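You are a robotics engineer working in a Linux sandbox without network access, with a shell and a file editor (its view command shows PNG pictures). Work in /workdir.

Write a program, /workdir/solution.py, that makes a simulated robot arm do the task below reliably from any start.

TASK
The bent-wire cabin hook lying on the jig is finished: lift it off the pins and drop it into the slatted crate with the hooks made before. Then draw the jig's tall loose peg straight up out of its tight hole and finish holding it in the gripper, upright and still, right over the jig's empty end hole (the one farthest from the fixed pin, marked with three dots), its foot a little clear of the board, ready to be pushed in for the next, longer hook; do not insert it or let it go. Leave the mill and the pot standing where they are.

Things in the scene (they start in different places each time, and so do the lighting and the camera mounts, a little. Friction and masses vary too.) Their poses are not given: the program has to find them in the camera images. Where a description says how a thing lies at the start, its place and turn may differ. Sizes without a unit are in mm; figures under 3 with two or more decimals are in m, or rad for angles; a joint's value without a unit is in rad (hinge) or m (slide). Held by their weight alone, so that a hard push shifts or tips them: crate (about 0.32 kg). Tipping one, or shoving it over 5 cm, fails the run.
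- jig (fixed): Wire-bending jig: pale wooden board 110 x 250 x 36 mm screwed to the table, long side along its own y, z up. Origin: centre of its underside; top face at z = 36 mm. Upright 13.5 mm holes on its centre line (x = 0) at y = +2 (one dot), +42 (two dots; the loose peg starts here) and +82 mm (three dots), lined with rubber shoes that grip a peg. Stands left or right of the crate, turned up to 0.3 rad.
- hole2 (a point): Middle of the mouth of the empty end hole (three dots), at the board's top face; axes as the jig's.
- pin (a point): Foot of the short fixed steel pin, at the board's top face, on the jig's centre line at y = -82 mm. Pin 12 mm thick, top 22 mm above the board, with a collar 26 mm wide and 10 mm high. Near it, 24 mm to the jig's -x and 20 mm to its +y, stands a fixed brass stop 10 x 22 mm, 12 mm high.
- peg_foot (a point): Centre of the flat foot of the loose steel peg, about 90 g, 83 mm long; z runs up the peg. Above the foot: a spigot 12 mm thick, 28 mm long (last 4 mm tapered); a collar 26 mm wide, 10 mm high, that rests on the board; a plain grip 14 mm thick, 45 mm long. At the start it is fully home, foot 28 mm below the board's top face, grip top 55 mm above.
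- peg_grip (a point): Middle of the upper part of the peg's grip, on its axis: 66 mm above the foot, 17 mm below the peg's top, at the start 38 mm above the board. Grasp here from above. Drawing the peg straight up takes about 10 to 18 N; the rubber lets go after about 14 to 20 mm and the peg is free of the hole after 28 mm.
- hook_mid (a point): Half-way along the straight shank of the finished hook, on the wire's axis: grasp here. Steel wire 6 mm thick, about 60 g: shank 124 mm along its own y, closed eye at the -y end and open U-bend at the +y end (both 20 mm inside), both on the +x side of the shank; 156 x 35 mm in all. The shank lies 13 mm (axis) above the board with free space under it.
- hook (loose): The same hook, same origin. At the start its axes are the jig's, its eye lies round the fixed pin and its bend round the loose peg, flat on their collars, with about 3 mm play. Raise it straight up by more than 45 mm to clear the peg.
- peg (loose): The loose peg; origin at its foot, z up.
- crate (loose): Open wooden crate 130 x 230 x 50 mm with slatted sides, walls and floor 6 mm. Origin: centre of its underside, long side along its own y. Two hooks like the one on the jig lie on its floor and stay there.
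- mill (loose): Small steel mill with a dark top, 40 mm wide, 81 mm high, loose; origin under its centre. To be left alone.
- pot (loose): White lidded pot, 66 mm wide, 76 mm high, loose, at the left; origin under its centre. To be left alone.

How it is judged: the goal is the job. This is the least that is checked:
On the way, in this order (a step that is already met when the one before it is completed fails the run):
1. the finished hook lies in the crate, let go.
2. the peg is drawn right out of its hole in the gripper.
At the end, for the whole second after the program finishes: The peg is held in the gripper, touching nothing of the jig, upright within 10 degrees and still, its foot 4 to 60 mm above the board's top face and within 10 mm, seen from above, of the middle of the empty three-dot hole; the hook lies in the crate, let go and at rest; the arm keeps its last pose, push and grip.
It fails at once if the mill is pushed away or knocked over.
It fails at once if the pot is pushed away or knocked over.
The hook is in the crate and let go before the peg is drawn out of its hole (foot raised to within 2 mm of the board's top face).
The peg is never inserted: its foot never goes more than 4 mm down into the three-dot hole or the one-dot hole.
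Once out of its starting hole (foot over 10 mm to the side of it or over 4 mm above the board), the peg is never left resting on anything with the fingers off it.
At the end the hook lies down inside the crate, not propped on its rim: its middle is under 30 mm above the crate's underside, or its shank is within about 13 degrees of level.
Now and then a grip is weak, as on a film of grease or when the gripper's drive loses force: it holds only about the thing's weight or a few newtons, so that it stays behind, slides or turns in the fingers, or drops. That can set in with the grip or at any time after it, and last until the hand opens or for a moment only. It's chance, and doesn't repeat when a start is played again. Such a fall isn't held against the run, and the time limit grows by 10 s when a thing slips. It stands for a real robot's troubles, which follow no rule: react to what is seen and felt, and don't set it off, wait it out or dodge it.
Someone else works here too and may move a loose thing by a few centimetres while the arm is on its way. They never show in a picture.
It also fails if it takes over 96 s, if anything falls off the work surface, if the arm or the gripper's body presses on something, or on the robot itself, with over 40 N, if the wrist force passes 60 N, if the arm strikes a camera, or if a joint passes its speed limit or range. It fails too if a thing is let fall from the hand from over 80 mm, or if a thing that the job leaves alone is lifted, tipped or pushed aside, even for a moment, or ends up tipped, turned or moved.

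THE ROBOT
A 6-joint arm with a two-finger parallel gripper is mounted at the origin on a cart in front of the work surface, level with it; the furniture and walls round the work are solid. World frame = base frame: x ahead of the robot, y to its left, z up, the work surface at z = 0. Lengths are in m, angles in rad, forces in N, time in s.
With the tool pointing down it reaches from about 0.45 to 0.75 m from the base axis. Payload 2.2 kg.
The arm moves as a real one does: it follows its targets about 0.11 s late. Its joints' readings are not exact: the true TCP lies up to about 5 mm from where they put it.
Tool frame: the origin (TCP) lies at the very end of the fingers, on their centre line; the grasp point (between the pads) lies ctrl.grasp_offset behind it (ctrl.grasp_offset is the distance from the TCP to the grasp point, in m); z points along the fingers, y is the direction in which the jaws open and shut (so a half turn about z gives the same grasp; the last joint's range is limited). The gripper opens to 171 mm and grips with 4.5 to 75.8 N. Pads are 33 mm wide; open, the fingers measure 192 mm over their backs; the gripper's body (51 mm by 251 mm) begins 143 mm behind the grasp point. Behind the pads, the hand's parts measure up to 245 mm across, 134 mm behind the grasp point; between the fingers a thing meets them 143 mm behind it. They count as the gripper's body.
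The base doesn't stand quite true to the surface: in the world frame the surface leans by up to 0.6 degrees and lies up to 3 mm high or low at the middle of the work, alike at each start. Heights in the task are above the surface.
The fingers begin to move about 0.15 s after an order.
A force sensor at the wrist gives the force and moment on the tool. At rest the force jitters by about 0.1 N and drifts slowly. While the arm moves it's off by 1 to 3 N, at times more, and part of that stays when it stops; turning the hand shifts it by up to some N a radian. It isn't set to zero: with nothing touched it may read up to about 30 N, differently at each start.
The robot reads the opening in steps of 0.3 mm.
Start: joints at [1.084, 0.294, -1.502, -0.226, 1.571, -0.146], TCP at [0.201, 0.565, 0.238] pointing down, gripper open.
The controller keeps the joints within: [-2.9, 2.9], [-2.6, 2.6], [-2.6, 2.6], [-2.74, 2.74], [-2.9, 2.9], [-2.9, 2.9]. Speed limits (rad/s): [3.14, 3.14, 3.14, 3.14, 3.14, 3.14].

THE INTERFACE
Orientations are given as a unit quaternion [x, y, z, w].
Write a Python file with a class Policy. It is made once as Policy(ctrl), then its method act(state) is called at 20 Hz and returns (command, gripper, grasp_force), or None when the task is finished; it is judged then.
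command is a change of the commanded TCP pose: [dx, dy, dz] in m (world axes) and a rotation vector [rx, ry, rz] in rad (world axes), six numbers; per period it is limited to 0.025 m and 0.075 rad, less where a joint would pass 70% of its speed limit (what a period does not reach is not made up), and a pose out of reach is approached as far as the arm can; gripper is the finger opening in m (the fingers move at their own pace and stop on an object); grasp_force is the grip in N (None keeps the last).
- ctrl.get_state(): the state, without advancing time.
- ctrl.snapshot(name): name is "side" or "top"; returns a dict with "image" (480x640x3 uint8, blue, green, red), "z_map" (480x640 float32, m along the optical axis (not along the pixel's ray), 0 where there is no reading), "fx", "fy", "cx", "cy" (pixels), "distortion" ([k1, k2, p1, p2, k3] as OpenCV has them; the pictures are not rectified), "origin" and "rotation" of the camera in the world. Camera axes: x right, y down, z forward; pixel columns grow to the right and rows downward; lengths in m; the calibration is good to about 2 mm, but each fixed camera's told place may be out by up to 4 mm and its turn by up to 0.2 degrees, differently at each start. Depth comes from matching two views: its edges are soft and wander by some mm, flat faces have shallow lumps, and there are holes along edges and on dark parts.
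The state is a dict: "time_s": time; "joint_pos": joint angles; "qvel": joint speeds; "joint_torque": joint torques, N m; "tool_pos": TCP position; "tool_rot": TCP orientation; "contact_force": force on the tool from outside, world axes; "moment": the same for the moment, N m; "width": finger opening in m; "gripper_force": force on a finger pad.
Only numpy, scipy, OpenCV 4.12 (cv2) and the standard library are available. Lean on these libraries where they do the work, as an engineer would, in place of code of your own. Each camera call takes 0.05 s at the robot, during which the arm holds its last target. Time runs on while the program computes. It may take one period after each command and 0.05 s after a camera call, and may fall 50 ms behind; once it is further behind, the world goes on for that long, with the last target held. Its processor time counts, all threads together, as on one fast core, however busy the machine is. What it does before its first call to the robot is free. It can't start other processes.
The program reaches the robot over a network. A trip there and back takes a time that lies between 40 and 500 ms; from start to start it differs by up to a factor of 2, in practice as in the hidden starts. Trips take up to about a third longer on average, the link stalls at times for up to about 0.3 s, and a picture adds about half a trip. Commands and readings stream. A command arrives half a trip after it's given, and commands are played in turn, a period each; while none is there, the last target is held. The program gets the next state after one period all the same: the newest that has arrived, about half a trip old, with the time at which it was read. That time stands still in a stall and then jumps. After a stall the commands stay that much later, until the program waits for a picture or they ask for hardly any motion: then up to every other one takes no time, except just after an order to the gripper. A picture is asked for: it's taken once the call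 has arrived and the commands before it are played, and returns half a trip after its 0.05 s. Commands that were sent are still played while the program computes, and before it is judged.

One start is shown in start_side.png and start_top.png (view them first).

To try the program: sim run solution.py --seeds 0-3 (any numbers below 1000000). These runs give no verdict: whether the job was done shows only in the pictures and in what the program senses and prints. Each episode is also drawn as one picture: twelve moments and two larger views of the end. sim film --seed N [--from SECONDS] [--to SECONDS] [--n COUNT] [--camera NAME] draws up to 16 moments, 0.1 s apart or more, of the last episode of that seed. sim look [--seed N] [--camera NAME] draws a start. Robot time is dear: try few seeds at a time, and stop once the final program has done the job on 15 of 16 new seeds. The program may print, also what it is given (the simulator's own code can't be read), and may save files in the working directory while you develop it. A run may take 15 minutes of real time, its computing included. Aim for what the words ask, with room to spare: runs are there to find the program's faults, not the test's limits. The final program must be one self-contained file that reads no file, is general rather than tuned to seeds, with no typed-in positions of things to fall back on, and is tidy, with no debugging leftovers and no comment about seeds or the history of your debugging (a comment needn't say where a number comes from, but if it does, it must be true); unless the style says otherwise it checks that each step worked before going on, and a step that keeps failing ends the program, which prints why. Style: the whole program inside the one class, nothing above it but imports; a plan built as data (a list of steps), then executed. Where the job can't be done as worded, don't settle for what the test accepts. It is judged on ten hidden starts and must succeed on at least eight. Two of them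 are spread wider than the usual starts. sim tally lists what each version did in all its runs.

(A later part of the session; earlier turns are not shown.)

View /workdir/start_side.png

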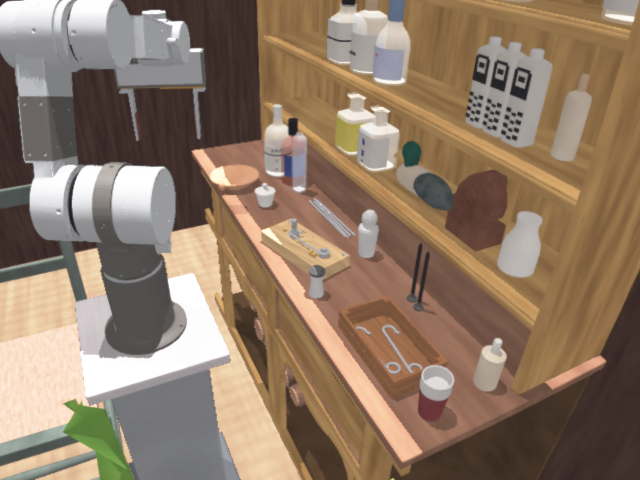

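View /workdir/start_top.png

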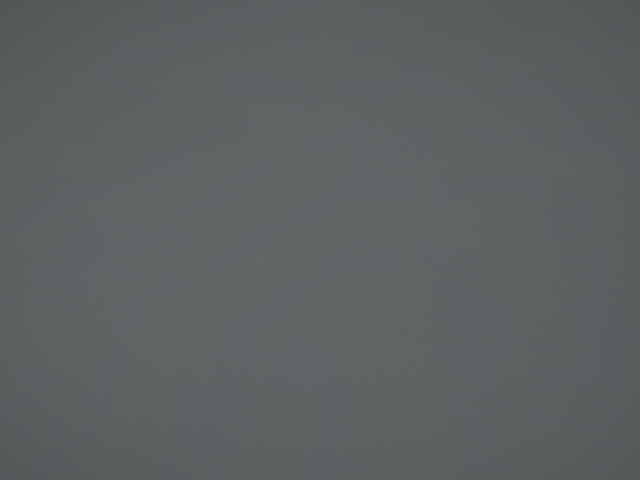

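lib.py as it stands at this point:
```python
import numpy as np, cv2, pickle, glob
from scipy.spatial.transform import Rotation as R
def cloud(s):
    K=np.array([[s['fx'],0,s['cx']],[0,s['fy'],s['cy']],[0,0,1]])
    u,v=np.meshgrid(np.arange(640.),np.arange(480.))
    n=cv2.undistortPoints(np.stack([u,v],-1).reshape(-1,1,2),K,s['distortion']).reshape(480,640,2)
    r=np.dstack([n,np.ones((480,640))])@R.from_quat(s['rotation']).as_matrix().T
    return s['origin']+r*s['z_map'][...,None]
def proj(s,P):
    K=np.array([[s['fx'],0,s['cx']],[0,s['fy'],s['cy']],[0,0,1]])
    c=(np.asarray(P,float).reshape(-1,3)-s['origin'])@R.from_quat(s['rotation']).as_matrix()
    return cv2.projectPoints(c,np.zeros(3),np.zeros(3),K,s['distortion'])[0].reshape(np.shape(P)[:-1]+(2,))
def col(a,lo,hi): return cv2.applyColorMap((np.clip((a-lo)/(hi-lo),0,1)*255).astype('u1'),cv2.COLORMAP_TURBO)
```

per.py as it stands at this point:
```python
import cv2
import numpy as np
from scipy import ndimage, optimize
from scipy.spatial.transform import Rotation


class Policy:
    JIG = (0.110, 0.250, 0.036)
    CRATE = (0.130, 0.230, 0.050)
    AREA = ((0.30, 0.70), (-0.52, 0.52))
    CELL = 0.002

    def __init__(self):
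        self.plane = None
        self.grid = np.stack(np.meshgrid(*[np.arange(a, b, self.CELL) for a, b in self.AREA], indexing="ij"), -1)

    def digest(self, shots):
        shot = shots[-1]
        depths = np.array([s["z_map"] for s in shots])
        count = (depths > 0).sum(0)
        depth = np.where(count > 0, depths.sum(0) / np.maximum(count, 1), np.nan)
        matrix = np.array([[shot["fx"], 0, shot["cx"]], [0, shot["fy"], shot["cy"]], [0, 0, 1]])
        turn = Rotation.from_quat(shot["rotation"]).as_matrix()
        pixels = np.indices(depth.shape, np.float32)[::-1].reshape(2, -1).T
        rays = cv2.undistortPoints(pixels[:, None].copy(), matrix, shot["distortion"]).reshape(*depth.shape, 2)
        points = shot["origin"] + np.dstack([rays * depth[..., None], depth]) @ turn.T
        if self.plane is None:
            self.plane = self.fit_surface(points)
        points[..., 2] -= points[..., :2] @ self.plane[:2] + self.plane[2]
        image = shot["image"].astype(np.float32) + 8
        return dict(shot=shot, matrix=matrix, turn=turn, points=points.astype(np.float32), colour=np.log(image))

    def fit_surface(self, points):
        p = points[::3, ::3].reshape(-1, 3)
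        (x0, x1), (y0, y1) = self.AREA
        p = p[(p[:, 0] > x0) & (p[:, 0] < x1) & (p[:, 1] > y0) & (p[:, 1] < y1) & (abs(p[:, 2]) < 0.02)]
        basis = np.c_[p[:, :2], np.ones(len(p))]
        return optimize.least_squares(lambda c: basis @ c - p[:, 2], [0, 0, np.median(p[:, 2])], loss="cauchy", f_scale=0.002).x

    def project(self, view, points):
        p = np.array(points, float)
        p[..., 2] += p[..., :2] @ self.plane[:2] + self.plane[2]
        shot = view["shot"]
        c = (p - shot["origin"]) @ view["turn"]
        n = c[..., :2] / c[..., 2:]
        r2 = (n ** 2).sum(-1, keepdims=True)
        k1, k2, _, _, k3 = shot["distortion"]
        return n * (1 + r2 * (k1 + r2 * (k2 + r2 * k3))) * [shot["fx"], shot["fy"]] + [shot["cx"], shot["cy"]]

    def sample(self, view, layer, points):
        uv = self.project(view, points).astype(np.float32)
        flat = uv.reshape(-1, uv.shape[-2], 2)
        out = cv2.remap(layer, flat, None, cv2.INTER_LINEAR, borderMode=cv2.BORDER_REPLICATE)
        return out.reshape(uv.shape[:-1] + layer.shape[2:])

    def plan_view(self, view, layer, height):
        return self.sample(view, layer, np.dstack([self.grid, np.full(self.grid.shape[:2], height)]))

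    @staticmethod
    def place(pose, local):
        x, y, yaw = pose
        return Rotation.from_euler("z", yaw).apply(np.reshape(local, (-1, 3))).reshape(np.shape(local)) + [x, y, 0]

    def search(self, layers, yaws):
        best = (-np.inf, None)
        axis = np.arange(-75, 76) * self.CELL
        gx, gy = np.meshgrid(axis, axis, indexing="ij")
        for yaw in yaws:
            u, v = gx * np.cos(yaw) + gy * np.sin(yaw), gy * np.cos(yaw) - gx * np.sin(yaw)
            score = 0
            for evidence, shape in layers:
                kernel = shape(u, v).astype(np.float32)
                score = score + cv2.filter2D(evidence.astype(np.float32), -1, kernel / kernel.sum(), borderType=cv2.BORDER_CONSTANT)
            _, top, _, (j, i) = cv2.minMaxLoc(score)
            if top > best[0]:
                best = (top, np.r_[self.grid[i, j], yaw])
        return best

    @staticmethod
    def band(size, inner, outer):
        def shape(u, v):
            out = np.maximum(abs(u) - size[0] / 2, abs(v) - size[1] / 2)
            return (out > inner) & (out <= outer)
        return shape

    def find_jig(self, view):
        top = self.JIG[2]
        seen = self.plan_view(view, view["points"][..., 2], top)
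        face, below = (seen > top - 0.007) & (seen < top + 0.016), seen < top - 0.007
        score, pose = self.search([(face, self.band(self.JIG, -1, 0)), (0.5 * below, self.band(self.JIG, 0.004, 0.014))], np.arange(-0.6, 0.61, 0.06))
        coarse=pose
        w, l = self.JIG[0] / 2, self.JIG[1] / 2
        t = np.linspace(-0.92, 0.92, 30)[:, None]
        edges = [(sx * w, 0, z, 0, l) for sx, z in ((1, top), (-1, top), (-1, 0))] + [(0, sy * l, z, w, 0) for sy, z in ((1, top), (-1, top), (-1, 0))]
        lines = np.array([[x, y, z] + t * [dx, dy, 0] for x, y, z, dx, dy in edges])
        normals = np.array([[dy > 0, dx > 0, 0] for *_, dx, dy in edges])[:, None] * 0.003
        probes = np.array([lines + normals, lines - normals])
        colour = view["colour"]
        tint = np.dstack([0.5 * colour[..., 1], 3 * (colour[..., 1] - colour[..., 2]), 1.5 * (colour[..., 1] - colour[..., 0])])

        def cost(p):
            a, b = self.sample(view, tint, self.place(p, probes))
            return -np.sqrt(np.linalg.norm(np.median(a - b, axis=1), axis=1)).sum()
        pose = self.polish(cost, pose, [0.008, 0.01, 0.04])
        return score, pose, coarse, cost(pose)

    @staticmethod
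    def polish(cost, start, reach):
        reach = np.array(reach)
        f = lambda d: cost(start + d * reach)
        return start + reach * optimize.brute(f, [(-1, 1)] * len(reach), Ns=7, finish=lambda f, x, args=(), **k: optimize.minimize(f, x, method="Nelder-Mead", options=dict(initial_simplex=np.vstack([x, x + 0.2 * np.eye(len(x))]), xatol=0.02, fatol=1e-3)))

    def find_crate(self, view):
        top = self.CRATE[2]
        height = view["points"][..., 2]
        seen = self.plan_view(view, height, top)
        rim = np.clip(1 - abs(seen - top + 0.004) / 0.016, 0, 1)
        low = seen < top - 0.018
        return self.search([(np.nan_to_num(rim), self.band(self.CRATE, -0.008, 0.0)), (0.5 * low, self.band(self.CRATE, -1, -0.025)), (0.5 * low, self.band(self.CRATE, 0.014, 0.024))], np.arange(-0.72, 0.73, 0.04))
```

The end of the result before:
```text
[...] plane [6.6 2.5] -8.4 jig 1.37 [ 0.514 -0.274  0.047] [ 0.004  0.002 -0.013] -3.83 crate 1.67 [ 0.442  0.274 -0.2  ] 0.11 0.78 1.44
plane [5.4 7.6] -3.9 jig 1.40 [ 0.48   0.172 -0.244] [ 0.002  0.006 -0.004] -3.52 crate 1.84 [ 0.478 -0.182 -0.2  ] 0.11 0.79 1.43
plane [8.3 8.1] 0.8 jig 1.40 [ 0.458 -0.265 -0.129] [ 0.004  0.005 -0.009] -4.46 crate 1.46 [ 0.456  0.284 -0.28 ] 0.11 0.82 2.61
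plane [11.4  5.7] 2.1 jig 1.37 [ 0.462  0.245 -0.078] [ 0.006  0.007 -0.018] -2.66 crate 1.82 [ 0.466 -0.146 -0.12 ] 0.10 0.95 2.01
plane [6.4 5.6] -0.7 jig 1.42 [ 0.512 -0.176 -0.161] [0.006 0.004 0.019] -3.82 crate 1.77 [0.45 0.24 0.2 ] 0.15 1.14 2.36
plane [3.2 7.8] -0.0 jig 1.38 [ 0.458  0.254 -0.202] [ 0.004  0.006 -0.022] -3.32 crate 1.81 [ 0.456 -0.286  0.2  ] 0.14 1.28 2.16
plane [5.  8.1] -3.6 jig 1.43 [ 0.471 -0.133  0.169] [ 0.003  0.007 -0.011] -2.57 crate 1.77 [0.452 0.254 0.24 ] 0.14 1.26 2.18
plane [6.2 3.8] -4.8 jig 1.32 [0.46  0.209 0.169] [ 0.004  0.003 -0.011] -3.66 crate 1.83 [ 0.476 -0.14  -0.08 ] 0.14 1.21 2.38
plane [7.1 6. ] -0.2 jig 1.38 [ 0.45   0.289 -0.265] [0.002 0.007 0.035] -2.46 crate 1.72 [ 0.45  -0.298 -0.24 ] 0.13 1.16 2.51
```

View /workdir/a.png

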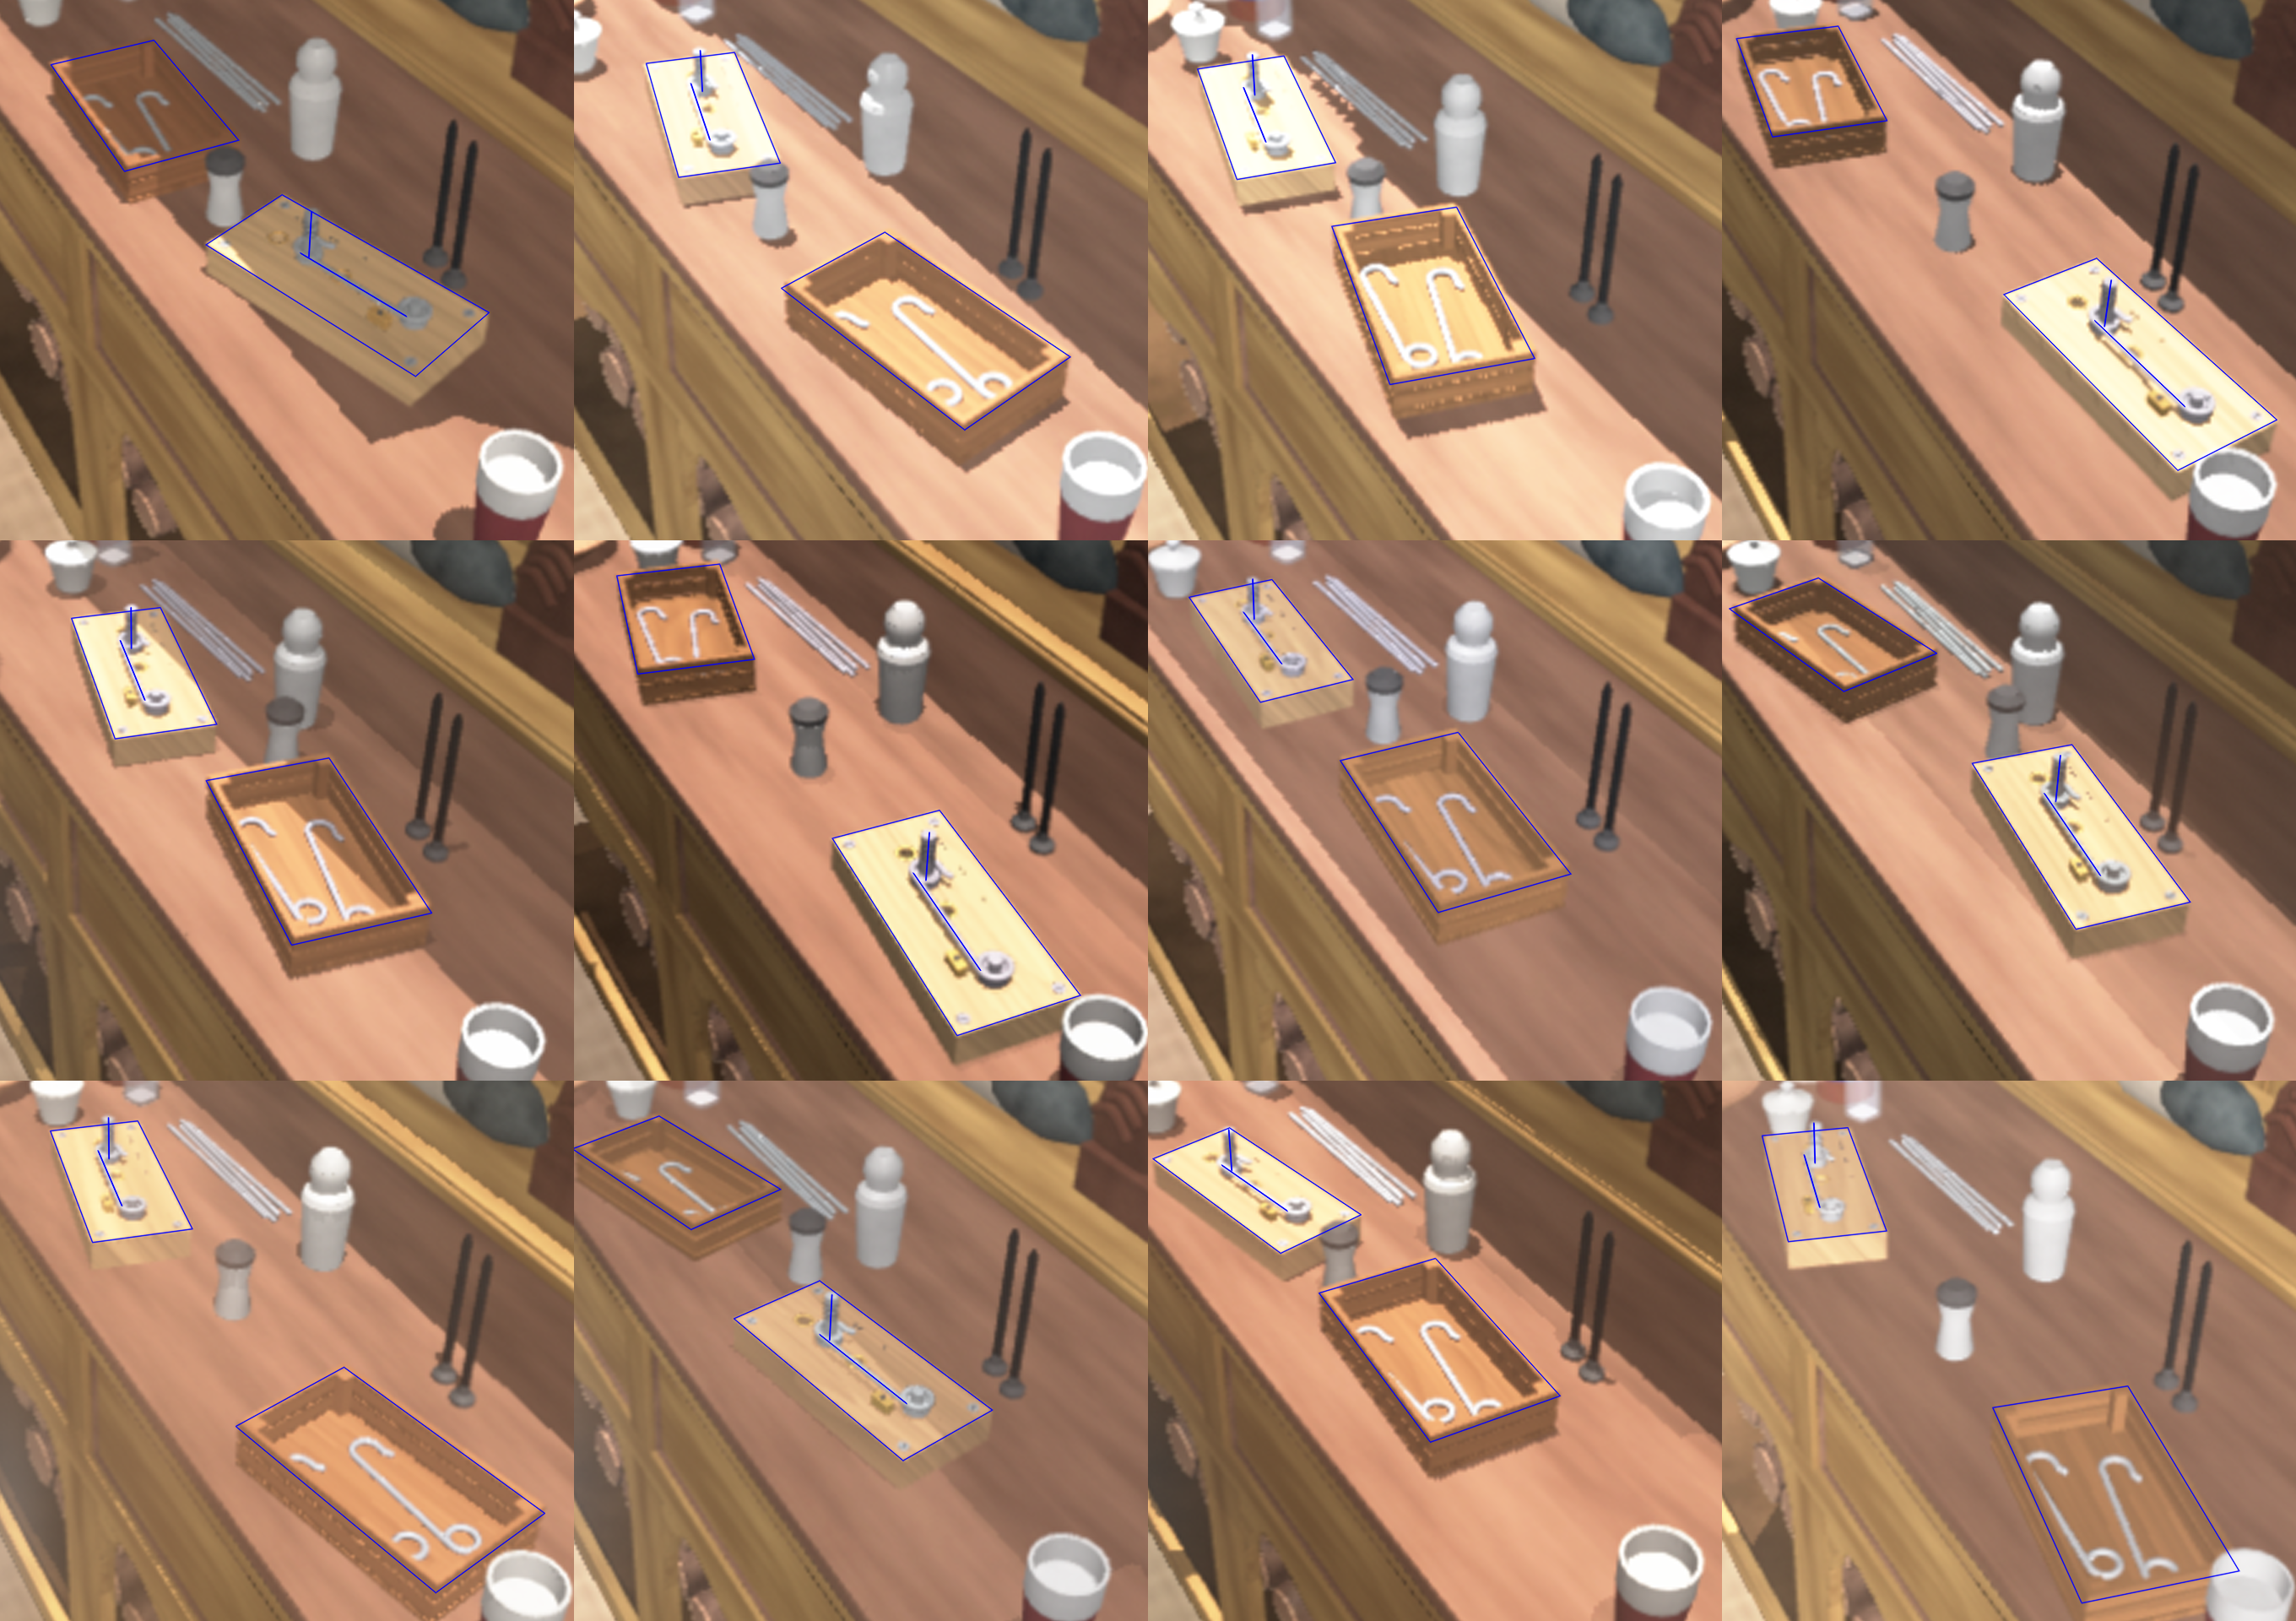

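```bash
cd /workdir; sed -e 's/def __init__(self):/def init0(self):/' -e 's/return score, pose, coarse, cost(pose)/return score, pose/' per.py > exp.py; cat >> exp.py <<'E'

    def __init__(self, ctrl):
        self.init0(); self.ctrl=ctrl; self.gen=self.run(); self.opening=0.171; self.grip=10; self.log=[]; self.shots={}; self.tag=''
    def act(self, st):
        self.st=st
        try: d=next(self.gen)
        except StopIteration:
            import pickle,time
            pickle.dump(dict(log=self.log,shots=self.shots,jig=self.jig,plane=self.plane),open('d/e%d.pkl'%(time.time()*1000),'wb')); return None
        self.log.append((self.tag,dict(st),self.pos.copy(),self.opening))
        return d,self.opening,self.grip
    def W(self,p): p=np.array(p,float); p[2]+=p[:2]@self.plane[:2]+self.plane[2]; return p
    def rotof(self,yaw): return Rotation.from_euler('z',yaw+np.pi/2)*Rotation.from_euler('x',np.pi)
    def step(self,pos,rot):
        d=np.r_[pos-self.pos,(rot*self.rot.inv()).as_rotvec()]; self.pos,self.rot=np.array(pos),rot; return d
    def wait(self,t):
        for i in range(int(t*20)): yield np.zeros(6)
    def move(self,p,rot=None,v=0.15,T=None):
        p0,r0=self.pos.copy(),self.rot; rot=r0 if rot is None else rot; rv=(rot*r0.inv()).as_rotvec()
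        n=int(20*(T or max(0.3,np.linalg.norm(p-p0)/v,np.linalg.norm(rv)/0.7)))
        for i in range(1,n+1):
            s=i/n; s=s*s*(3-2*s); yield self.step(p0+s*(p-p0),Rotation.from_rotvec(s*rv)*r0)
    def snap(self,n): self.shots[n]=(self.ctrl.snapshot('side'),self.ctrl.get_state())
    def run(self):
        self.pos=self.st['tool_pos'].copy(); self.rot=Rotation.from_quat(self.st['tool_rot'])
        sh=[self.ctrl.snapshot('side') for i in range(2)]; self.shots['start']=(sh[0],self.st)
        v=self.digest(sh); self.jig=jig=self.find_jig(v)[1]; crate=self.find_crate(v)[1]; print(jig,crate)
        J=lambda x,y,h:self.W(self.place(jig,[x,y,h+.036]))
        self.opening=0.04; self.tag='go'
        yield from self.move(np.array([.44,.3,.2]),self.rotof(jig[2]),v=.25)
        yield from self.move(J(-.015,-.02,.1),v=.25)
        yield from self.move(J(-.015,-.02,.02)); yield from self.wait(.8); self.snap('hover')
        yield from self.wait(.4)
        f0=self.st['contact_force'].copy(); self.tag='touch'
        for i in range(150):
            if self.st['contact_force'][2]-f0[2]>5: break
            yield self.step(self.pos-[0,0,.005/20],self.rot)
        zc=self.st['tool_pos'][2]; print('contact',zc-J(-.015,-.02,0)[2])
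        yield from self.move(np.r_[self.pos[:2],self.pos[2]+.006]); yield from self.wait(.6)
        self.tag='close'; self.grip=5
        for i in range(50):
            self.opening=max(0,self.opening-.001); yield np.zeros(6)
        self.grip=30; yield from self.wait(.7); self.snap('grip'); self.tag='lift'
        yield from self.move(self.pos+[0,0,.07],v=.04); yield from self.move(self.pos+[0,0,.04]); yield from self.wait(.4); self.snap('lift'); self.tag='carry'
        yield from self.move(self.W(self.place(crate,[-.01,0,.15])),self.rotof(crate[2]),v=.2); yield from self.wait(.4); self.snap('over')
        yield from self.move(self.W(self.place(crate,[-.01,0,.028]))); yield from self.wait(.4); self.opening=.035; self.tag='rel'; yield from self.wait(.8)
        yield from self.move(self.pos+[0,0,.13]); self.opening=.045; self.tag='topeg'
        yield from self.move(J(0,.042,.1),self.rotof(jig[2]),v=.25); self.snap('back')
        yield from self.move(J(0,.042,.026)); yield from self.wait(.7); self.tag='close2'; self.grip=5
        for i in range(50):
            self.opening=max(0,self.opening-.001); yield np.zeros(6)
        self.grip=60; yield from self.wait(1); self.tag='pull'
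        yield from self.move(self.pos+[0,0,.048],v=.02); yield from self.wait(.5); self.snap('pulled'); self.tag='end'
        yield from self.move(self.pos+J(0,.04,0)-J(0,0,0),v=.05); yield from self.wait(.5); self.snap('end')
E
sim run exp.py --seeds 0-1
cat > pl.py <<'E'
from lib import *
import sys
np.set_printoptions(precision=1,suppress=True,linewidth=200,floatmode='fixed')
d=pickle.load(open(sorted(glob.glob('d/e*.pkl'))[int(sys.argv[1])],'rb'))
f0=None
for i,(tag,s,pos,o) in enumerate(d['log']):
    if f0 is None and tag=='touch': f0=s['contact_force'];m0=s['moment']
    if tag in sys.argv[3:] and i%int(sys.argv[2])==0: print(tag,'%.2f'%s['time_s'],'z%.1f'%(pos[2]*1000),(s['tool_pos']-pos)*1000,s['contact_force']-f0,(s['moment']-m0)*100,'o%.1f w%.1f g%.1f'%(o*1000,s['width']*1000,s['gripper_force']))
E
python3 pl.py -1 2 touch close lift close2 pull
```

```text
seed 0: ran (36.09 s, 0.62 s of it while the program computed)
  peaks (forces smoothed over 0.04 s; joint_speed as a share of its limit): {'wrist_N': 48.47, 'joint_speed': 0.37}
  printed:
    [ 0.47407341  0.20484345 -0.30145038] [ 0.46  -0.228  0.16 ]
    contact 0.005289812597157835
seed 1: ran (36.91 s, 0.68 s of it while the program computed)
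  peaks (forces smoothed over 0.04 s; joint_speed as a share of its limit): {'wrist_N': 47.33, 'joint_speed': 0.44}
  printed:
    [ 0.498695   -0.18263928  0.27953641] [ 0.462  0.16  -0.08 ]
    contact 0.004283482339356881
seed 0 drawn, picture: /workdir/pics/film_16_0.png
seed 1 drawn, picture: /workdir/pics/film_16_1.png
2 run
touch 7.08 z50.4 [0.8 1.6 1.8] [ 0.1 -0.0  0.1] [-0.3 -0.8 -0.7] o40.0 w39.9 g0.0
touch 7.18 z49.9 [0.8 1.6 2.3] [ 0.0 -0.2 -0.1] [-0.5 -0.7 -0.5] o40.0 w39.9 g0.0
touch 7.28 z49.4 [0.8 1.6 2.8] [ 0.2 -0.2 -0.1] [-0.6 -0.5 -1.2] o40.0 w39.9 g0.0
touch 7.38 z48.9 [0.8 1.6 3.3] [ 0.1 -0.0  0.1] [-1.5 -0.7 -0.3] o40.0 w39.9 g0.0
touch 7.49 z48.4 [0.7 1.7 3.3] [-0.0 -0.1 -0.1] [-0.1 -0.8 -0.3] o40.0 w39.9 g0.0
touch 7.59 z47.9 [0.7 1.7 3.3] [-0.0 -0.2 -0.1] [-0.7 -1.3 -0.9] o40.0 w39.9 g0.0
touch 7.67 z47.4 [0.7 1.6 3.4] [ 0.1 -0.3 -0.0] [ 0.0 -0.9 -0.8] o40.0 w39.9 g0.0
touch 7.78 z46.9 [0.7 1.6 3.4] [ 0.2 -0.2  0.2] [-0.1 -1.0 -0.2] o40.0 w39.9 g0.0
touch 7.86 z46.4 [0.8 1.6 3.5] [ 0.2 -0.2  0.0] [ 0.2 -0.5 -0.5] o40.0 w39.9 g0.0
touch 8.00 z45.9 [0.8 1.6 3.3] [ 0.2 -0.2  0.3] [-0.6 -1.4 -0.9] o40.0 w39.9 g0.0
touch 8.10 z45.4 [0.8 1.6 3.3] [ 0.1 -0.3  0.3] [ 0.4 -1.5 -0.6] o40.0 w39.9 g0.0
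touch 8.19 z44.9 [0.8 1.6 3.4] [0.1 0.0 0.1] [ 0.3 -0.7 -0.5] o40.0 w39.9 g0.0
touch 8.24 z44.4 [0.8 1.6 3.6] [ 0.0 -0.1  0.1] [ 0.2 -0.7 -0.5] o40.0 w39.9 g0.0
touch 8.32 z43.9 [0.8 1.6 3.7] [ 0.1 -0.1  0.2] [-0.2 -1.1 -1.1] o40.0 w39.9 g0.0
touch 8.47 z43.4 [0.8 1.6 3.5] [ 0.1 -0.2 -0.0] [-0.5 -1.1 -0.4] o40.0 w39.9 g0.0
touch 8.59 z42.9 [0.8 1.6 3.4] [ 0.0 -0.2  0.0] [-0.2 -1.1  0.0] o40.0 w39.9 g0.0
touch 8.68 z42.4 [0.8 1.6 3.5] [-0.0 -0.2  0.1] [-0.6 -1.0 -0.1] o40.0 w39.9 g0.0
touch 8.78 z41.9 [0.8 1.6 3.7] [-0.0 -0.2 -0.1] [-0.5 -1.2 -0.3] o40.0 w39.9 g0.0
touch 8.90 z41.4 [0.8 1.6 3.6] [-0.1 -0.2  0.2] [ 0.2 -1.1  0.3] o40.0 w39.9 g0.0
touch 8.96 z40.9 [0.8 1.6 3.8] [-0.2 -0.1 -0.0] [-0.1 -1.0 -0.7] o40.0 w39.9 g0.0
touch 9.09 z40.4 [0.8 1.6 3.6] [ 0.0 -0.3 -0.0] [-0.2 -1.3 -0.5] o40.0 w39.9 g0.0
touch 9.18 z39.9 [0.8 1.6 3.7] [ 0.2 -0.4  0.1] [-0.2 -0.7 -0.0] o40.0 w39.9 g0.0
touch 9.28 z39.4 [0.8 1.6 3.7] [-0.0 -0.1  0.0] [-1.2 -1.3 -0.2] o40.0 w39.9 g0.0
touch 9.38 z38.9 [0.8 1.6 3.7] [-0.2 -0.2  0.1] [ 0.1 -0.8  0.1] o40.0 w39.9 g0.0
touch 9.49 z38.4 [0.8 1.6 3.6] [ 0.0 -0.1 -0.1] [-0.6 -1.2 -0.1] o40.0 w39.9 g0.0
touch 9.58 z37.9 [0.8 1.6 3.7] [ 0.0 -0.1  0.2] [-0.4 -1.0 -0.2] o40.0 w39.9 g0.0
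touch 9.68 z37.4 [0.8 1.6 3.7] [ 0.1 -0.2  0.1] [-0.3 -1.1 -0.7] o40.0 w39.9 g0.0
touch 9.79 z36.9 [0.8 1.6 3.6] [-0.0 -0.3  0.3] [-0.1 -1.0  0.1] o40.0 w39.9 g0.0
touch 9.90 z36.4 [0.8 1.6 3.6] [-0.1 -0.3  0.1] [-0.7 -0.9 -0.0] o40.0 w39.9 g0.0
touch 9.97 z35.9 [0.8 1.6 3.8] [-0.1 -0.3 -0.1] [-1.0 -0.8 -0.2] o40.0 w39.9 g0.0
touch 10.07 z35.4 [0.8 1.6 3.7] [ 0.1 -0.3  0.1] [-0.7 -0.6 -0.8] o40.0 w39.9 g0.0
touch 10.20 z34.9 [0.8 1.6 3.6] [ 0.3 -0.3  0.2] [-0.3 -0.9 -0.9] o40.0 w39.9 g0.0
touch 10.29 z34.4 [0.8 1.6 3.6] [ 0.4 -0.3  0.0] [-0.7 -0.8 -0.1] o40.0 w39.9 g0.0
touch 10.40 z33.9 [0.8 1.6 3.6] [ 0.2 -0.2  0.0] [-0.4 -0.8 -0.7] o40.0 w39.9 g0.0
touch 10.50 z33.4 [0.8 1.6 3.6] [ 0.2 -0.2  0.2] [-0.2 -1.0 -0.2] o40.0 w39.9 g0.0
touch 10.60 z32.9 [0.8 1.6 3.6] [ 0.4 -0.2  0.0] [-0.4 -0.9 -1.1] o40.0 w39.9 g0.0
touch 10.69 z32.4 [0.8 1.6 3.6] [ 0.2 -0.3 -0.0] [ 0.2 -0.6 -0.5] o40.0 w39.9 g0.0
touch 10.78 z31.9 [0.8 1.6 3.7] [ 0.1 -0.2 -0.0] [-0.1 -1.1 -1.0] o40.0 w39.9 g0.0
touch 10.88 z31.4 [0.8 1.5 3.8] [-3.0  1.5  4.9] [53.4 85.5  4.2] o40.0 w39.9 g2.3
touch 11.00 z32.9 [0.9 1.5 2.2] [-11.9   6.0  17.5] [189.3 307.4  20.5] o40.0 w39.9 g8.8
touch 11.10 z35.8 [ 0.9  1.5 -0.7] [-18.4   9.5  26.9] [293.6 475.7  32.3] o40.0 w39.9 g13.4
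touch 11.19 z37.4 [ 1.0  1.5 -2.3] [-24.3  12.5  35.2] [387.5 624.5  42.9] o40.0 w39.7 g17.6
touch 11.22 z37.4 [ 1.1  1.5 -2.3] [-24.3  12.7  35.7] [395.6 623.3  43.3] o40.0 w39.4 g17.9
touch 11.39 z37.4 [ 1.6  1.6 -2.4] [-24.3  13.8  37.6] [431.3 626.7  44.8] o40.0 w38.7 g18.9
touch 11.48 z37.4 [ 1.0  1.6 -2.2] [-1.4  1.0  4.8] [39.9 31.2  3.1] o40.0 w39.7 g2.4
touch 11.60 z37.4 [-0.2  2.2 -1.0] [-0.0  0.3 -0.4] [ 3.9 -2.1 -1.1] o40.0 w39.9 g0.0
touch 11.69 z37.4 [0.6 1.6 0.7] [ 0.0 -0.5  0.1] [-3.4 -2.6 -0.4] o40.0 w39.9 g0.0
touch 11.78 z37.4 [0.5 1.6 0.8] [ 0.1 -0.4 -0.4] [-1.3 -0.3 -0.6] o40.0 w39.9 g0.0
close 11.88 z37.4 [0.4 1.8 0.7] [-0.0 -0.2 -0.2] [ 0.4 -0.6 -0.5] o38.0 w39.9 g0.0
close 11.98 z37.4 [0.5 1.6 0.9] [ 0.2 -0.5 -0.2] [-1.3 -0.8 -0.2] o36.0 w39.9 g0.0
close 12.07 z37.4 [0.6 1.5 1.1] [ 0.1 -0.6 -0.1] [-1.0 -0.9 -0.3] o34.0 w39.9 g0.0
close 12.14 z37.4 [0.7 1.5 1.2] [-0.0 -0.3 -0.2] [-0.2 -1.4 -0.7] o32.0 w39.9 g0.0
close 12.26 z37.4 [0.7 1.5 1.2] [ 0.0 -0.2  0.0] [-0.7 -0.5 -0.4] o30.0 w39.9 g0.0
close 12.37 z37.4 [0.7 1.5 1.2] [ 0.0 -0.4 -0.1] [-0.3 -0.5 -0.5] o28.0 w38.2 g0.0
close 12.44 z37.4 [0.7 1.5 1.3] [ 0.2 -0.4  0.1] [ 0.3 -0.4 -0.7] o26.0 w37.1 g0.0
close 12.54 z37.4 [0.7 1.5 1.3] [ 0.0 -0.4 -0.1] [-0.5 -1.2 -0.5] o24.0 w35.4 g0.0
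close 12.69 z37.4 [0.8 1.5 1.3] [-0.0 -0.2  0.2] [-0.8 -1.1 -0.5] o22.0 w32.6 g0.0
close 12.79 z37.4 [0.8 1.5 1.3] [-0.0 -0.2  0.1] [-0.3  0.2 -0.3] o20.0 w30.6 g0.0
close 12.89 z37.4 [0.8 1.5 1.3] [ 0.1 -0.4 -0.0] [-0.2 -1.2 -0.1] o18.0 w28.6 g0.0
close 12.97 z37.4 [0.8 1.5 1.3] [ 0.1 -0.5 -0.1] [-1.1 -0.9 -0.3] o16.0 w26.9 g0.0
close 13.07 z37.4 [0.8 1.5 1.3] [-0.0 -0.2  0.1] [ 0.3 -0.7 -0.1] o14.0 w24.8 g0.0
close 13.19 z37.4 [0.8 1.5 1.3] [ 0.0 -0.4 -0.1] [-0.5 -1.1 -0.4] o12.0 w22.6 g0.0
close 13.28 z37.4 [0.8 1.5 1.3] [-0.1 -0.4 -0.0] [-0.0 -1.1  0.1] o10.0 w20.8 g0.0
close 13.38 z37.4 [0.8 1.5 1.3] [ 0.0 -0.2  0.1] [-0.3 -0.7  0.0] o8.0 w18.8 g0.0
close 13.50 z37.4 [0.8 1.5 1.3] [-0.0 -0.4  0.1] [-0.6 -0.9 -0.0] o6.0 w16.6 g0.0
close 13.57 z37.4 [0.8 1.5 1.3] [ 0.1 -0.4  0.1] [-0.6 -0.8 -0.5] o4.0 w15.1 g0.0
close 13.70 z37.4 [0.8 1.5 1.3] [-0.0 -0.4 -0.0] [-0.9 -0.3 -0.1] o2.0 w12.5 g0.0
close 13.77 z37.4 [0.8 1.5 1.3] [ 0.1 -0.3  0.0] [-0.2 -0.8 -0.4] o0.0 w11.0 g0.0
close 13.89 z37.4 [0.8 1.6 1.3] [ 0.2 -0.3 -0.1] [-0.5 -2.6 -0.4] o0.0 w8.5 g0.0
close 13.99 z37.4 [0.8 1.6 1.3] [ 0.3 -0.3 -0.0] [ 0.6 -3.2 -0.7] o0.0 w6.5 g0.0
close 14.08 z37.4 [0.8 1.6 1.3] [ 0.1 -0.1  0.0] [ 3.4 -3.3 -1.9] o0.0 w5.8 g5.0
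close 14.18 z37.4 [0.8 1.6 1.3] [ 0.3 -0.3  0.1] [ 2.2 -4.5 -1.7] o0.0 w5.8 g5.0
close 14.29 z37.4 [0.8 1.6 1.3] [0.2 0.0 0.1] [ 2.4 -3.9 -1.9] o0.0 w5.8 g5.0
close 14.40 z37.4 [0.8 1.6 1.3] [ 0.1 -0.2 -0.0] [ 2.6 -3.2 -2.7] o0.0 w5.8 g5.0
close 14.49 z37.4 [0.8 1.6 1.3] [ 0.2 -0.3  0.2] [ 2.4 -3.8 -2.1] o0.0 w5.8 g5.0
close 14.57 z37.4 [0.8 1.6 1.3] [-0.1 -0.3  0.0] [ 2.8 -3.4 -2.3] o0.0 w5.8 g5.0
close 14.67 z37.4 [0.8 1.6 1.3] [ 0.2 -0.2 -0.0] [ 3.5 -3.4 -2.2] o0.0 w5.3 g30.1
close 14.72 z37.4 [0.8 1.6 1.3] [ 0.2 -0.2 -0.1] [ 2.1 -5.0 -1.7] o0.0 w5.3 g30.0
close 14.86 z37.4 [0.8 1.6 1.3] [ 0.2 -0.2 -0.1] [ 2.4 -4.9 -1.4] o0.0 w5.3 g30.0
close 14.93 z37.4 [0.8 1.6 1.3] [ 0.2 -0.3 -0.0] [ 2.8 -5.2 -2.6] o0.0 w5.3 g30.0
lift 15.53 z38.0 [0.8 1.6 0.6] [ 0.2 -0.2 -0.2] [ 2.6 -5.5 -2.0] o0.0 w5.3 g30.0
lift 15.64 z39.9 [ 0.8  1.6 -1.2] [ 0.1 -0.2 -0.1] [ 2.3 -5.3 -2.4] o0.0 w5.3 g30.0
lift 15.72 z42.8 [ 0.8  1.6 -4.2] [ 0.3 -0.4 -0.1] [ 2.5 -5.1 -1.8] o0.0 w5.3 g30.0
lift 15.85 z46.7 [ 0.8  1.6 -8.0] [ 0.3 -0.2  0.0] [ 1.0 -7.7 -1.8] o0.0 w5.3 g30.0
lift 15.95 z51.3 [  0.5   1.9 -12.5] [ 0.4 -0.2 -1.0] [  5.6 -11.0  -2.5] o0.0 w5.3 g30.0
lift 16.02 z56.4 [  0.4   2.0 -16.9] [ 0.3 -0.0 -1.0] [ 8.4 -9.7 -2.8] o0.0 w5.3 g30.0
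lift 16.16 z62.0 [  0.6   1.8 -18.7] [ 0.2  0.1 -1.1] [ 3.6 -5.5 -1.3] o0.0 w5.3 g30.0
lift 16.27 z67.9 [  0.7   1.7 -20.4] [ 0.1  0.3 -1.1] [ 1.3 -2.4 -1.1] o0.0 w5.3 g30.0
lift 16.36 z73.9 [  0.7   1.6 -22.2] [ 0.0 -0.2 -1.0] [ 0.5 -2.2 -0.9] o0.0 w5.3 g30.0
lift 16.44 z79.8 [  0.9   1.5 -23.9] [-0.3  0.0 -0.7] [ 1.6  5.1 -0.1] o0.0 w5.3 g30.0
lift 16.57 z85.6 [  0.5   1.7 -25.7] [ 0.1 -0.1 -1.8] [ 1.5 -2.7 -2.0] o0.0 w5.3 g30.0
lift 16.67 z91.0 [  0.1   2.1 -26.8] [-0.0 -0.2 -1.2] [ 5.4 -4.0 -1.0] o0.0 w5.3 g30.0
lift 16.73 z95.9 [  0.7   1.6 -27.0] [ 0.2 -0.1 -0.7] [-2.4 -1.1 -0.3] o0.0 w5.3 g30.0
lift 16.86 z100.1 [  0.9   1.4 -23.4] [ 0.3 -0.1 -1.1] [-1.4  0.2 -0.3] o0.0 w5.3 g30.0
lift 16.93 z103.5 [  0.8   1.6 -22.5] [ 0.3 -0.1 -0.6] [ 0.6 -0.4  0.3] o0.0 w5.3 g30.0
lift 17.06 z105.9 [  0.8   1.6 -17.8] [-0.0 -0.3 -0.8] [-0.1 -0.6 -0.8] o0.0 w5.3 g30.0
lift 17.15 z107.2 [  0.8   1.5 -14.3] [ 0.4  0.2 -0.8] [-0.7 -0.3 -0.4] o0.0 w5.3 g30.0
lift 17.26 z110.3 [  0.8   1.5 -12.2] [-0.1 -0.6 -0.9] [-0.5 -0.7 -0.5] o0.0 w5.3 g30.0
lift 17.38 z127.4 [  0.8   1.5 -24.7] [ 0.1 -0.5 -1.1] [-1.6 -0.3 -0.3] o0.0 w5.3 g30.0
lift 17.48 z144.4 [  0.8   1.5 -38.7] [ 0.2 -0.1 -0.6] [ 0.1 -0.6 -0.9] o0.0 w5.3 g30.0
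lift 17.52 z147.4 [  0.8   1.5 -40.7] [ 0.3 -0.3 -0.8] [-0.8 -0.5 -0.4] o0.0 w5.3 g30.0
lift 17.60 z147.4 [  0.8   1.5 -39.3] [ 0.1 -0.2 -0.5] [ 0.1 -0.1 -0.1] o0.0 w5.3 g30.0
lift 17.75 z147.4 [ -1.9   3.1 -36.1] [-0.4  0.2 -3.7] [ 0.6  3.9 -0.5] o0.0 w5.3 g30.0
lift 17.88 z147.4 [ -0.2   2.1 -13.8] [ 0.5 -0.3 -0.1] [-0.8 -0.0 -0.5] o0.0 w5.3 g30.0
close2 26.80 z57.2 [2.2 1.1 2.9] [ 0.1 -0.6  0.6] [-1.9 -2.4 -0.6] o44.0 w44.9 g0.0
close2 26.80 z57.2 [2.2 1.1 2.9] [ 0.1 -0.6  0.6] [-1.9 -2.4 -0.6] o42.0 w44.9 g0.0
close2 27.03 z57.2 [1.4 1.3 2.2] [ 0.1 -0.1 -0.0] [-0.1 -0.7 -0.5] o40.0 w44.9 g0.0
close2 27.08 z57.2 [1.4 1.3 2.2] [ 0.2 -0.4 -0.0] [ 0.1 -0.4 -0.3] o38.0 w44.9 g0.0
close2 27.23 z57.2 [1.1 1.4 1.8] [ 0.2 -0.4 -0.2] [-0.2 -0.8 -0.2] o36.0 w44.9 g0.0
close2 27.30 z57.2 [1.0 1.5 1.6] [ 0.1 -0.2 -0.2] [-0.3  0.2 -0.3] o34.0 w44.9 g0.0
close2 27.42 z57.2 [0.9 1.5 1.4] [ 0.2 -0.3 -0.2] [-1.1 -1.3 -0.8] o32.0 w43.4 g0.0
close2 27.53 z57.2 [0.9 1.5 1.4] [ 0.1 -0.1 -0.2] [-0.7 -1.1 -0.4] o30.0 w41.2 g0.0
close2 27.64 z57.2 [0.8 1.6 1.3] [ 0.1 -0.2 -0.2] [-0.0 -0.0 -0.2] o28.0 w38.9 g0.0
close2 27.72 z57.2 [0.8 1.6 1.3] [ 0.1 -0.2 -0.2] [-1.0 -0.7 -0.6] o26.0 w37.6 g0.0
close2 27.80 z57.2 [0.8 1.6 1.3] [ 0.1 -0.2 -0.3] [-0.5 -0.5 -0.6] o24.0 w35.6 g0.0
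close2 27.88 z57.2 [0.8 1.6 1.3] [ 0.3 -0.2 -0.1] [-1.0 -1.1 -0.6] o22.0 w34.1 g0.0
close2 28.02 z57.2 [0.8 1.6 1.3] [ 0.0 -0.2 -0.1] [-0.9 -0.8 -0.7] o20.0 w31.6 g0.0
close2 28.13 z57.2 [0.8 1.6 1.3] [ 0.1 -0.3 -0.1] [ 0.1 -0.2 -0.3] o18.0 w29.1 g0.0
close2 28.22 z57.2 [0.8 1.6 1.3] [ 0.1 -0.1 -0.1] [ 0.0 -1.5 -0.6] o16.0 w27.6 g0.0
close2 28.32 z57.2 [0.8 1.6 1.3] [ 0.2 -0.3 -0.1] [-0.2 -0.8 -0.3] o14.0 w25.4 g0.0
close2 28.43 z57.2 [0.8 1.6 1.3] [-0.0 -0.3 -0.2] [-1.0 -1.3 -0.6] o12.0 w23.1 g0.0
close2 28.54 z57.2 [0.8 1.6 1.3] [ 0.1 -0.5 -0.1] [-0.7 -1.0 -0.9] o10.0 w20.8 g0.0
close2 28.60 z57.2 [0.8 1.6 1.3] [ 0.2 -0.3 -0.0] [-0.3 -0.9 -0.8] o8.0 w19.8 g0.0
close2 28.73 z57.2 [0.8 1.6 1.3] [ 0.1 -0.3 -0.1] [-0.4 -1.0 -0.6] o6.0 w17.1 g0.0
close2 28.84 z57.2 [0.8 1.6 1.3] [ 0.1 -0.3 -0.0] [-0.4 -0.3 -1.0] o4.0 w14.8 g0.0
close2 28.93 z57.2 [0.9 1.7 1.3] [ 0.9 -0.2 -0.7] [ -0.7 -25.3  -0.9] o2.0 w13.8 g5.0
close2 29.04 z57.2 [0.9 1.7 1.3] [ 0.9 -0.2 -0.8] [  0.6 -26.4  -0.3] o0.0 w13.8 g5.0
close2 29.13 z57.2 [0.9 1.7 1.3] [ 0.9 -0.2 -0.8] [  0.8 -26.2  -0.9] o0.0 w13.8 g5.0
close2 29.23 z57.2 [0.9 1.7 1.3] [ 1.1 -0.3 -0.8] [  0.4 -26.4  -0.7] o0.0 w13.8 g5.0
close2 29.30 z57.2 [0.9 1.7 1.3] [ 1.0 -0.2 -0.9] [  1.2 -25.7  -1.8] o0.0 w13.8 g5.0
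close2 29.43 z57.2 [0.9 1.7 1.3] [ 1.1 -0.1 -0.9] [  0.5 -25.4  -1.7] o0.0 w13.8 g5.0
close2 29.52 z57.2 [0.9 1.7 1.3] [ 0.9 -0.2 -0.8] [  1.3 -26.5  -0.6] o0.0 w13.8 g5.0
close2 29.62 z57.2 [0.9 1.7 1.3] [ 1.0 -0.2 -0.9] [  0.0 -26.8  -0.5] o0.0 w13.8 g5.0
close2 29.72 z57.2 [1.0 1.7 1.4] [ 1.7 -0.2 -1.5] [ -2.5 -53.1  -1.3] o0.0 w13.1 g60.0
close2 29.80 z57.2 [1.0 1.7 1.3] [ 1.7 -0.3 -1.6] [ -2.9 -56.6  -1.0] o0.0 w13.1 g60.0
close2 29.88 z57.2 [1.0 1.7 1.3] [ 1.7 -0.3 -1.8] [ -2.3 -54.7  -0.8] o0.0 w13.1 g60.0
close2 29.97 z57.2 [1.0 1.7 1.4] [ 1.7 -0.3 -1.5] [ -2.2 -55.0  -0.9] o0.0 w13.1 g60.0
close2 30.12 z57.2 [1.0 1.7 1.3] [ 1.7 -0.3 -1.6] [ -2.4 -54.9  -0.6] o0.0 w13.1 g60.0
close2 30.23 z57.2 [1.0 1.7 1.4] [ 1.8 -0.5 -1.6] [ -2.2 -55.5  -1.1] o0.0 w13.1 g60.0
pull 30.32 z57.3 [1.0 1.7 1.3] [ 1.6 -0.2 -1.7] [ -2.4 -55.5  -0.7] o0.0 w13.1 g60.0
pull 30.43 z57.8 [1.0 1.7 0.8] [ 1.7 -0.4 -1.6] [ -2.3 -54.9  -1.1] o0.0 w13.1 g60.0
pull 30.52 z58.7 [ 1.0  1.7 -0.1] [ 1.7 -0.3 -1.7] [ -2.0 -55.1  -1.1] o0.0 w13.1 g60.0
pull 30.62 z60.0 [ 1.0  1.7 -1.4] [ 1.7 -0.2 -1.6] [ -2.2 -54.4  -0.9] o0.0 w13.1 g60.0
pull 30.73 z61.7 [ 1.0  1.7 -3.1] [ 1.7 -0.2 -1.6] [ -2.3 -54.6  -0.9] o0.0 w13.1 g60.0
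pull 30.81 z63.6 [ 1.0  1.7 -5.1] [ 1.9 -0.4 -1.4] [ -5.2 -63.1  -1.2] o0.0 w13.1 g60.0
pull 30.93 z65.9 [ 0.4  2.0 -7.2] [ 6.5 -2.5 -8.7] [ -74.1 -207.8   -2.6] o0.0 w13.1 g60.0
pull 30.98 z68.4 [ 0.1  2.2 -9.6] [  9.6  -3.7 -14.0] [-109.8 -310.8   -2.2] o0.0 w13.1 g60.0
pull 31.14 z71.0 [ -0.4   2.9 -10.7] [ 11.6  -3.7 -18.9] [-116.7 -392.6   -2.3] o0.0 w13.1 g60.1
pull 31.21 z73.8 [ -0.5   2.9 -12.4] [ 11.6  -3.6 -18.8] [-119.8 -391.3   -3.2] o0.0 w13.1 g60.1
pull 31.30 z76.7 [ -0.5   2.9 -13.5] [ 11.5  -3.9 -18.5] [-116.1 -383.6   -2.8] o0.0 w13.1 g60.1
pull 31.41 z79.7 [ -0.6   2.9 -13.9] [ 10.6  -3.6 -16.9] [-106.1 -357.0   -2.1] o0.0 w13.1 g60.0
pull 31.53 z82.7 [ -0.5   2.9 -13.6] [  9.2  -2.7 -14.8] [ -88.1 -312.8   -2.3] o0.0 w13.1 g60.0
pull 31.62 z85.7 [ -0.3   2.8 -14.0] [  8.1  -1.9 -12.1] [ -65.0 -278.6   -2.6] o0.0 w13.1 g60.0
pull 31.72 z88.6 [  0.3   1.9 -12.9] [ 1.3 -0.6 -0.8] [ -2.0 -48.3   0.1] o0.0 w13.1 g60.0
pull 31.83 z91.4 [  0.1   2.1 -12.3] [ 1.3  0.2 -0.9] [ 10.6 -45.6  -1.5] o0.0 w13.1 g60.0
pull 31.91 z94.1 [  0.1   2.0 -12.6] [ 1.0  0.4 -1.3] [  8.7 -26.9  -1.3] o0.0 w13.1 g60.0
pull 32.01 z96.6 [ -0.1   1.5 -12.1] [-0.2 -0.6 -1.1] [-2.9  0.7 -0.3] o0.0 w12.8 g60.0
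pull 32.09 z98.8 [  0.1   1.5 -11.7] [-0.0 -0.1 -1.2] [ 0.1 -1.4 -0.8] o0.0 w12.8 g60.0
pull 32.23 z100.8 [ 0.4  1.4 -9.3] [-0.1 -0.5 -0.8] [-0.9 -1.5 -0.4] o0.0 w12.8 g60.0
pull 32.33 z102.5 [ 0.5  1.5 -8.2] [ 0.1 -0.1 -0.9] [ 0.9 -1.3 -0.7] o0.0 w12.8 g60.0
pull 32.43 z103.8 [ 0.7  1.4 -7.0] [-0.1  0.1 -0.9] [-0.1 -2.1 -0.8] o0.0 w12.8 g60.0
pull 32.50 z104.7 [ 0.6  1.5 -6.5] [-0.1 -0.2 -1.1] [-0.4 -1.3 -0.2] o0.0 w12.8 g60.0
pull 32.60 z105.2 [ 0.7  1.5 -4.7] [ 0.1 -0.5 -1.2] [-0.3 -1.5  0.5] o0.0 w12.8 g60.0
pull 32.74 z105.2 [ 0.7  1.5 -2.1] [ 0.0 -0.5 -0.7] [-0.5 -1.5 -0.4] o0.0 w12.8 g60.0
pull 32.81 z105.2 [ 0.7  1.5 -1.1] [ 0.2 -0.0 -0.9] [-0.4 -1.3 -0.2] o0.0 w12.8 g60.0
pull 32.92 z105.2 [0.8 1.5 0.2] [ 0.2 -0.3 -0.7] [-0.9 -1.3 -0.4] o0.0 w12.8 g60.0
pull 33.03 z105.2 [0.8 1.5 1.0] [-0.0 -0.4 -0.9] [-0.2 -1.0 -0.7] o0.0 w12.8 g60.0
pull 33.11 z105.2 [0.8 1.5 1.2] [-0.0 -0.4 -0.8] [-0.4 -1.9  0.1] o0.0 w12.8 g60.0
```

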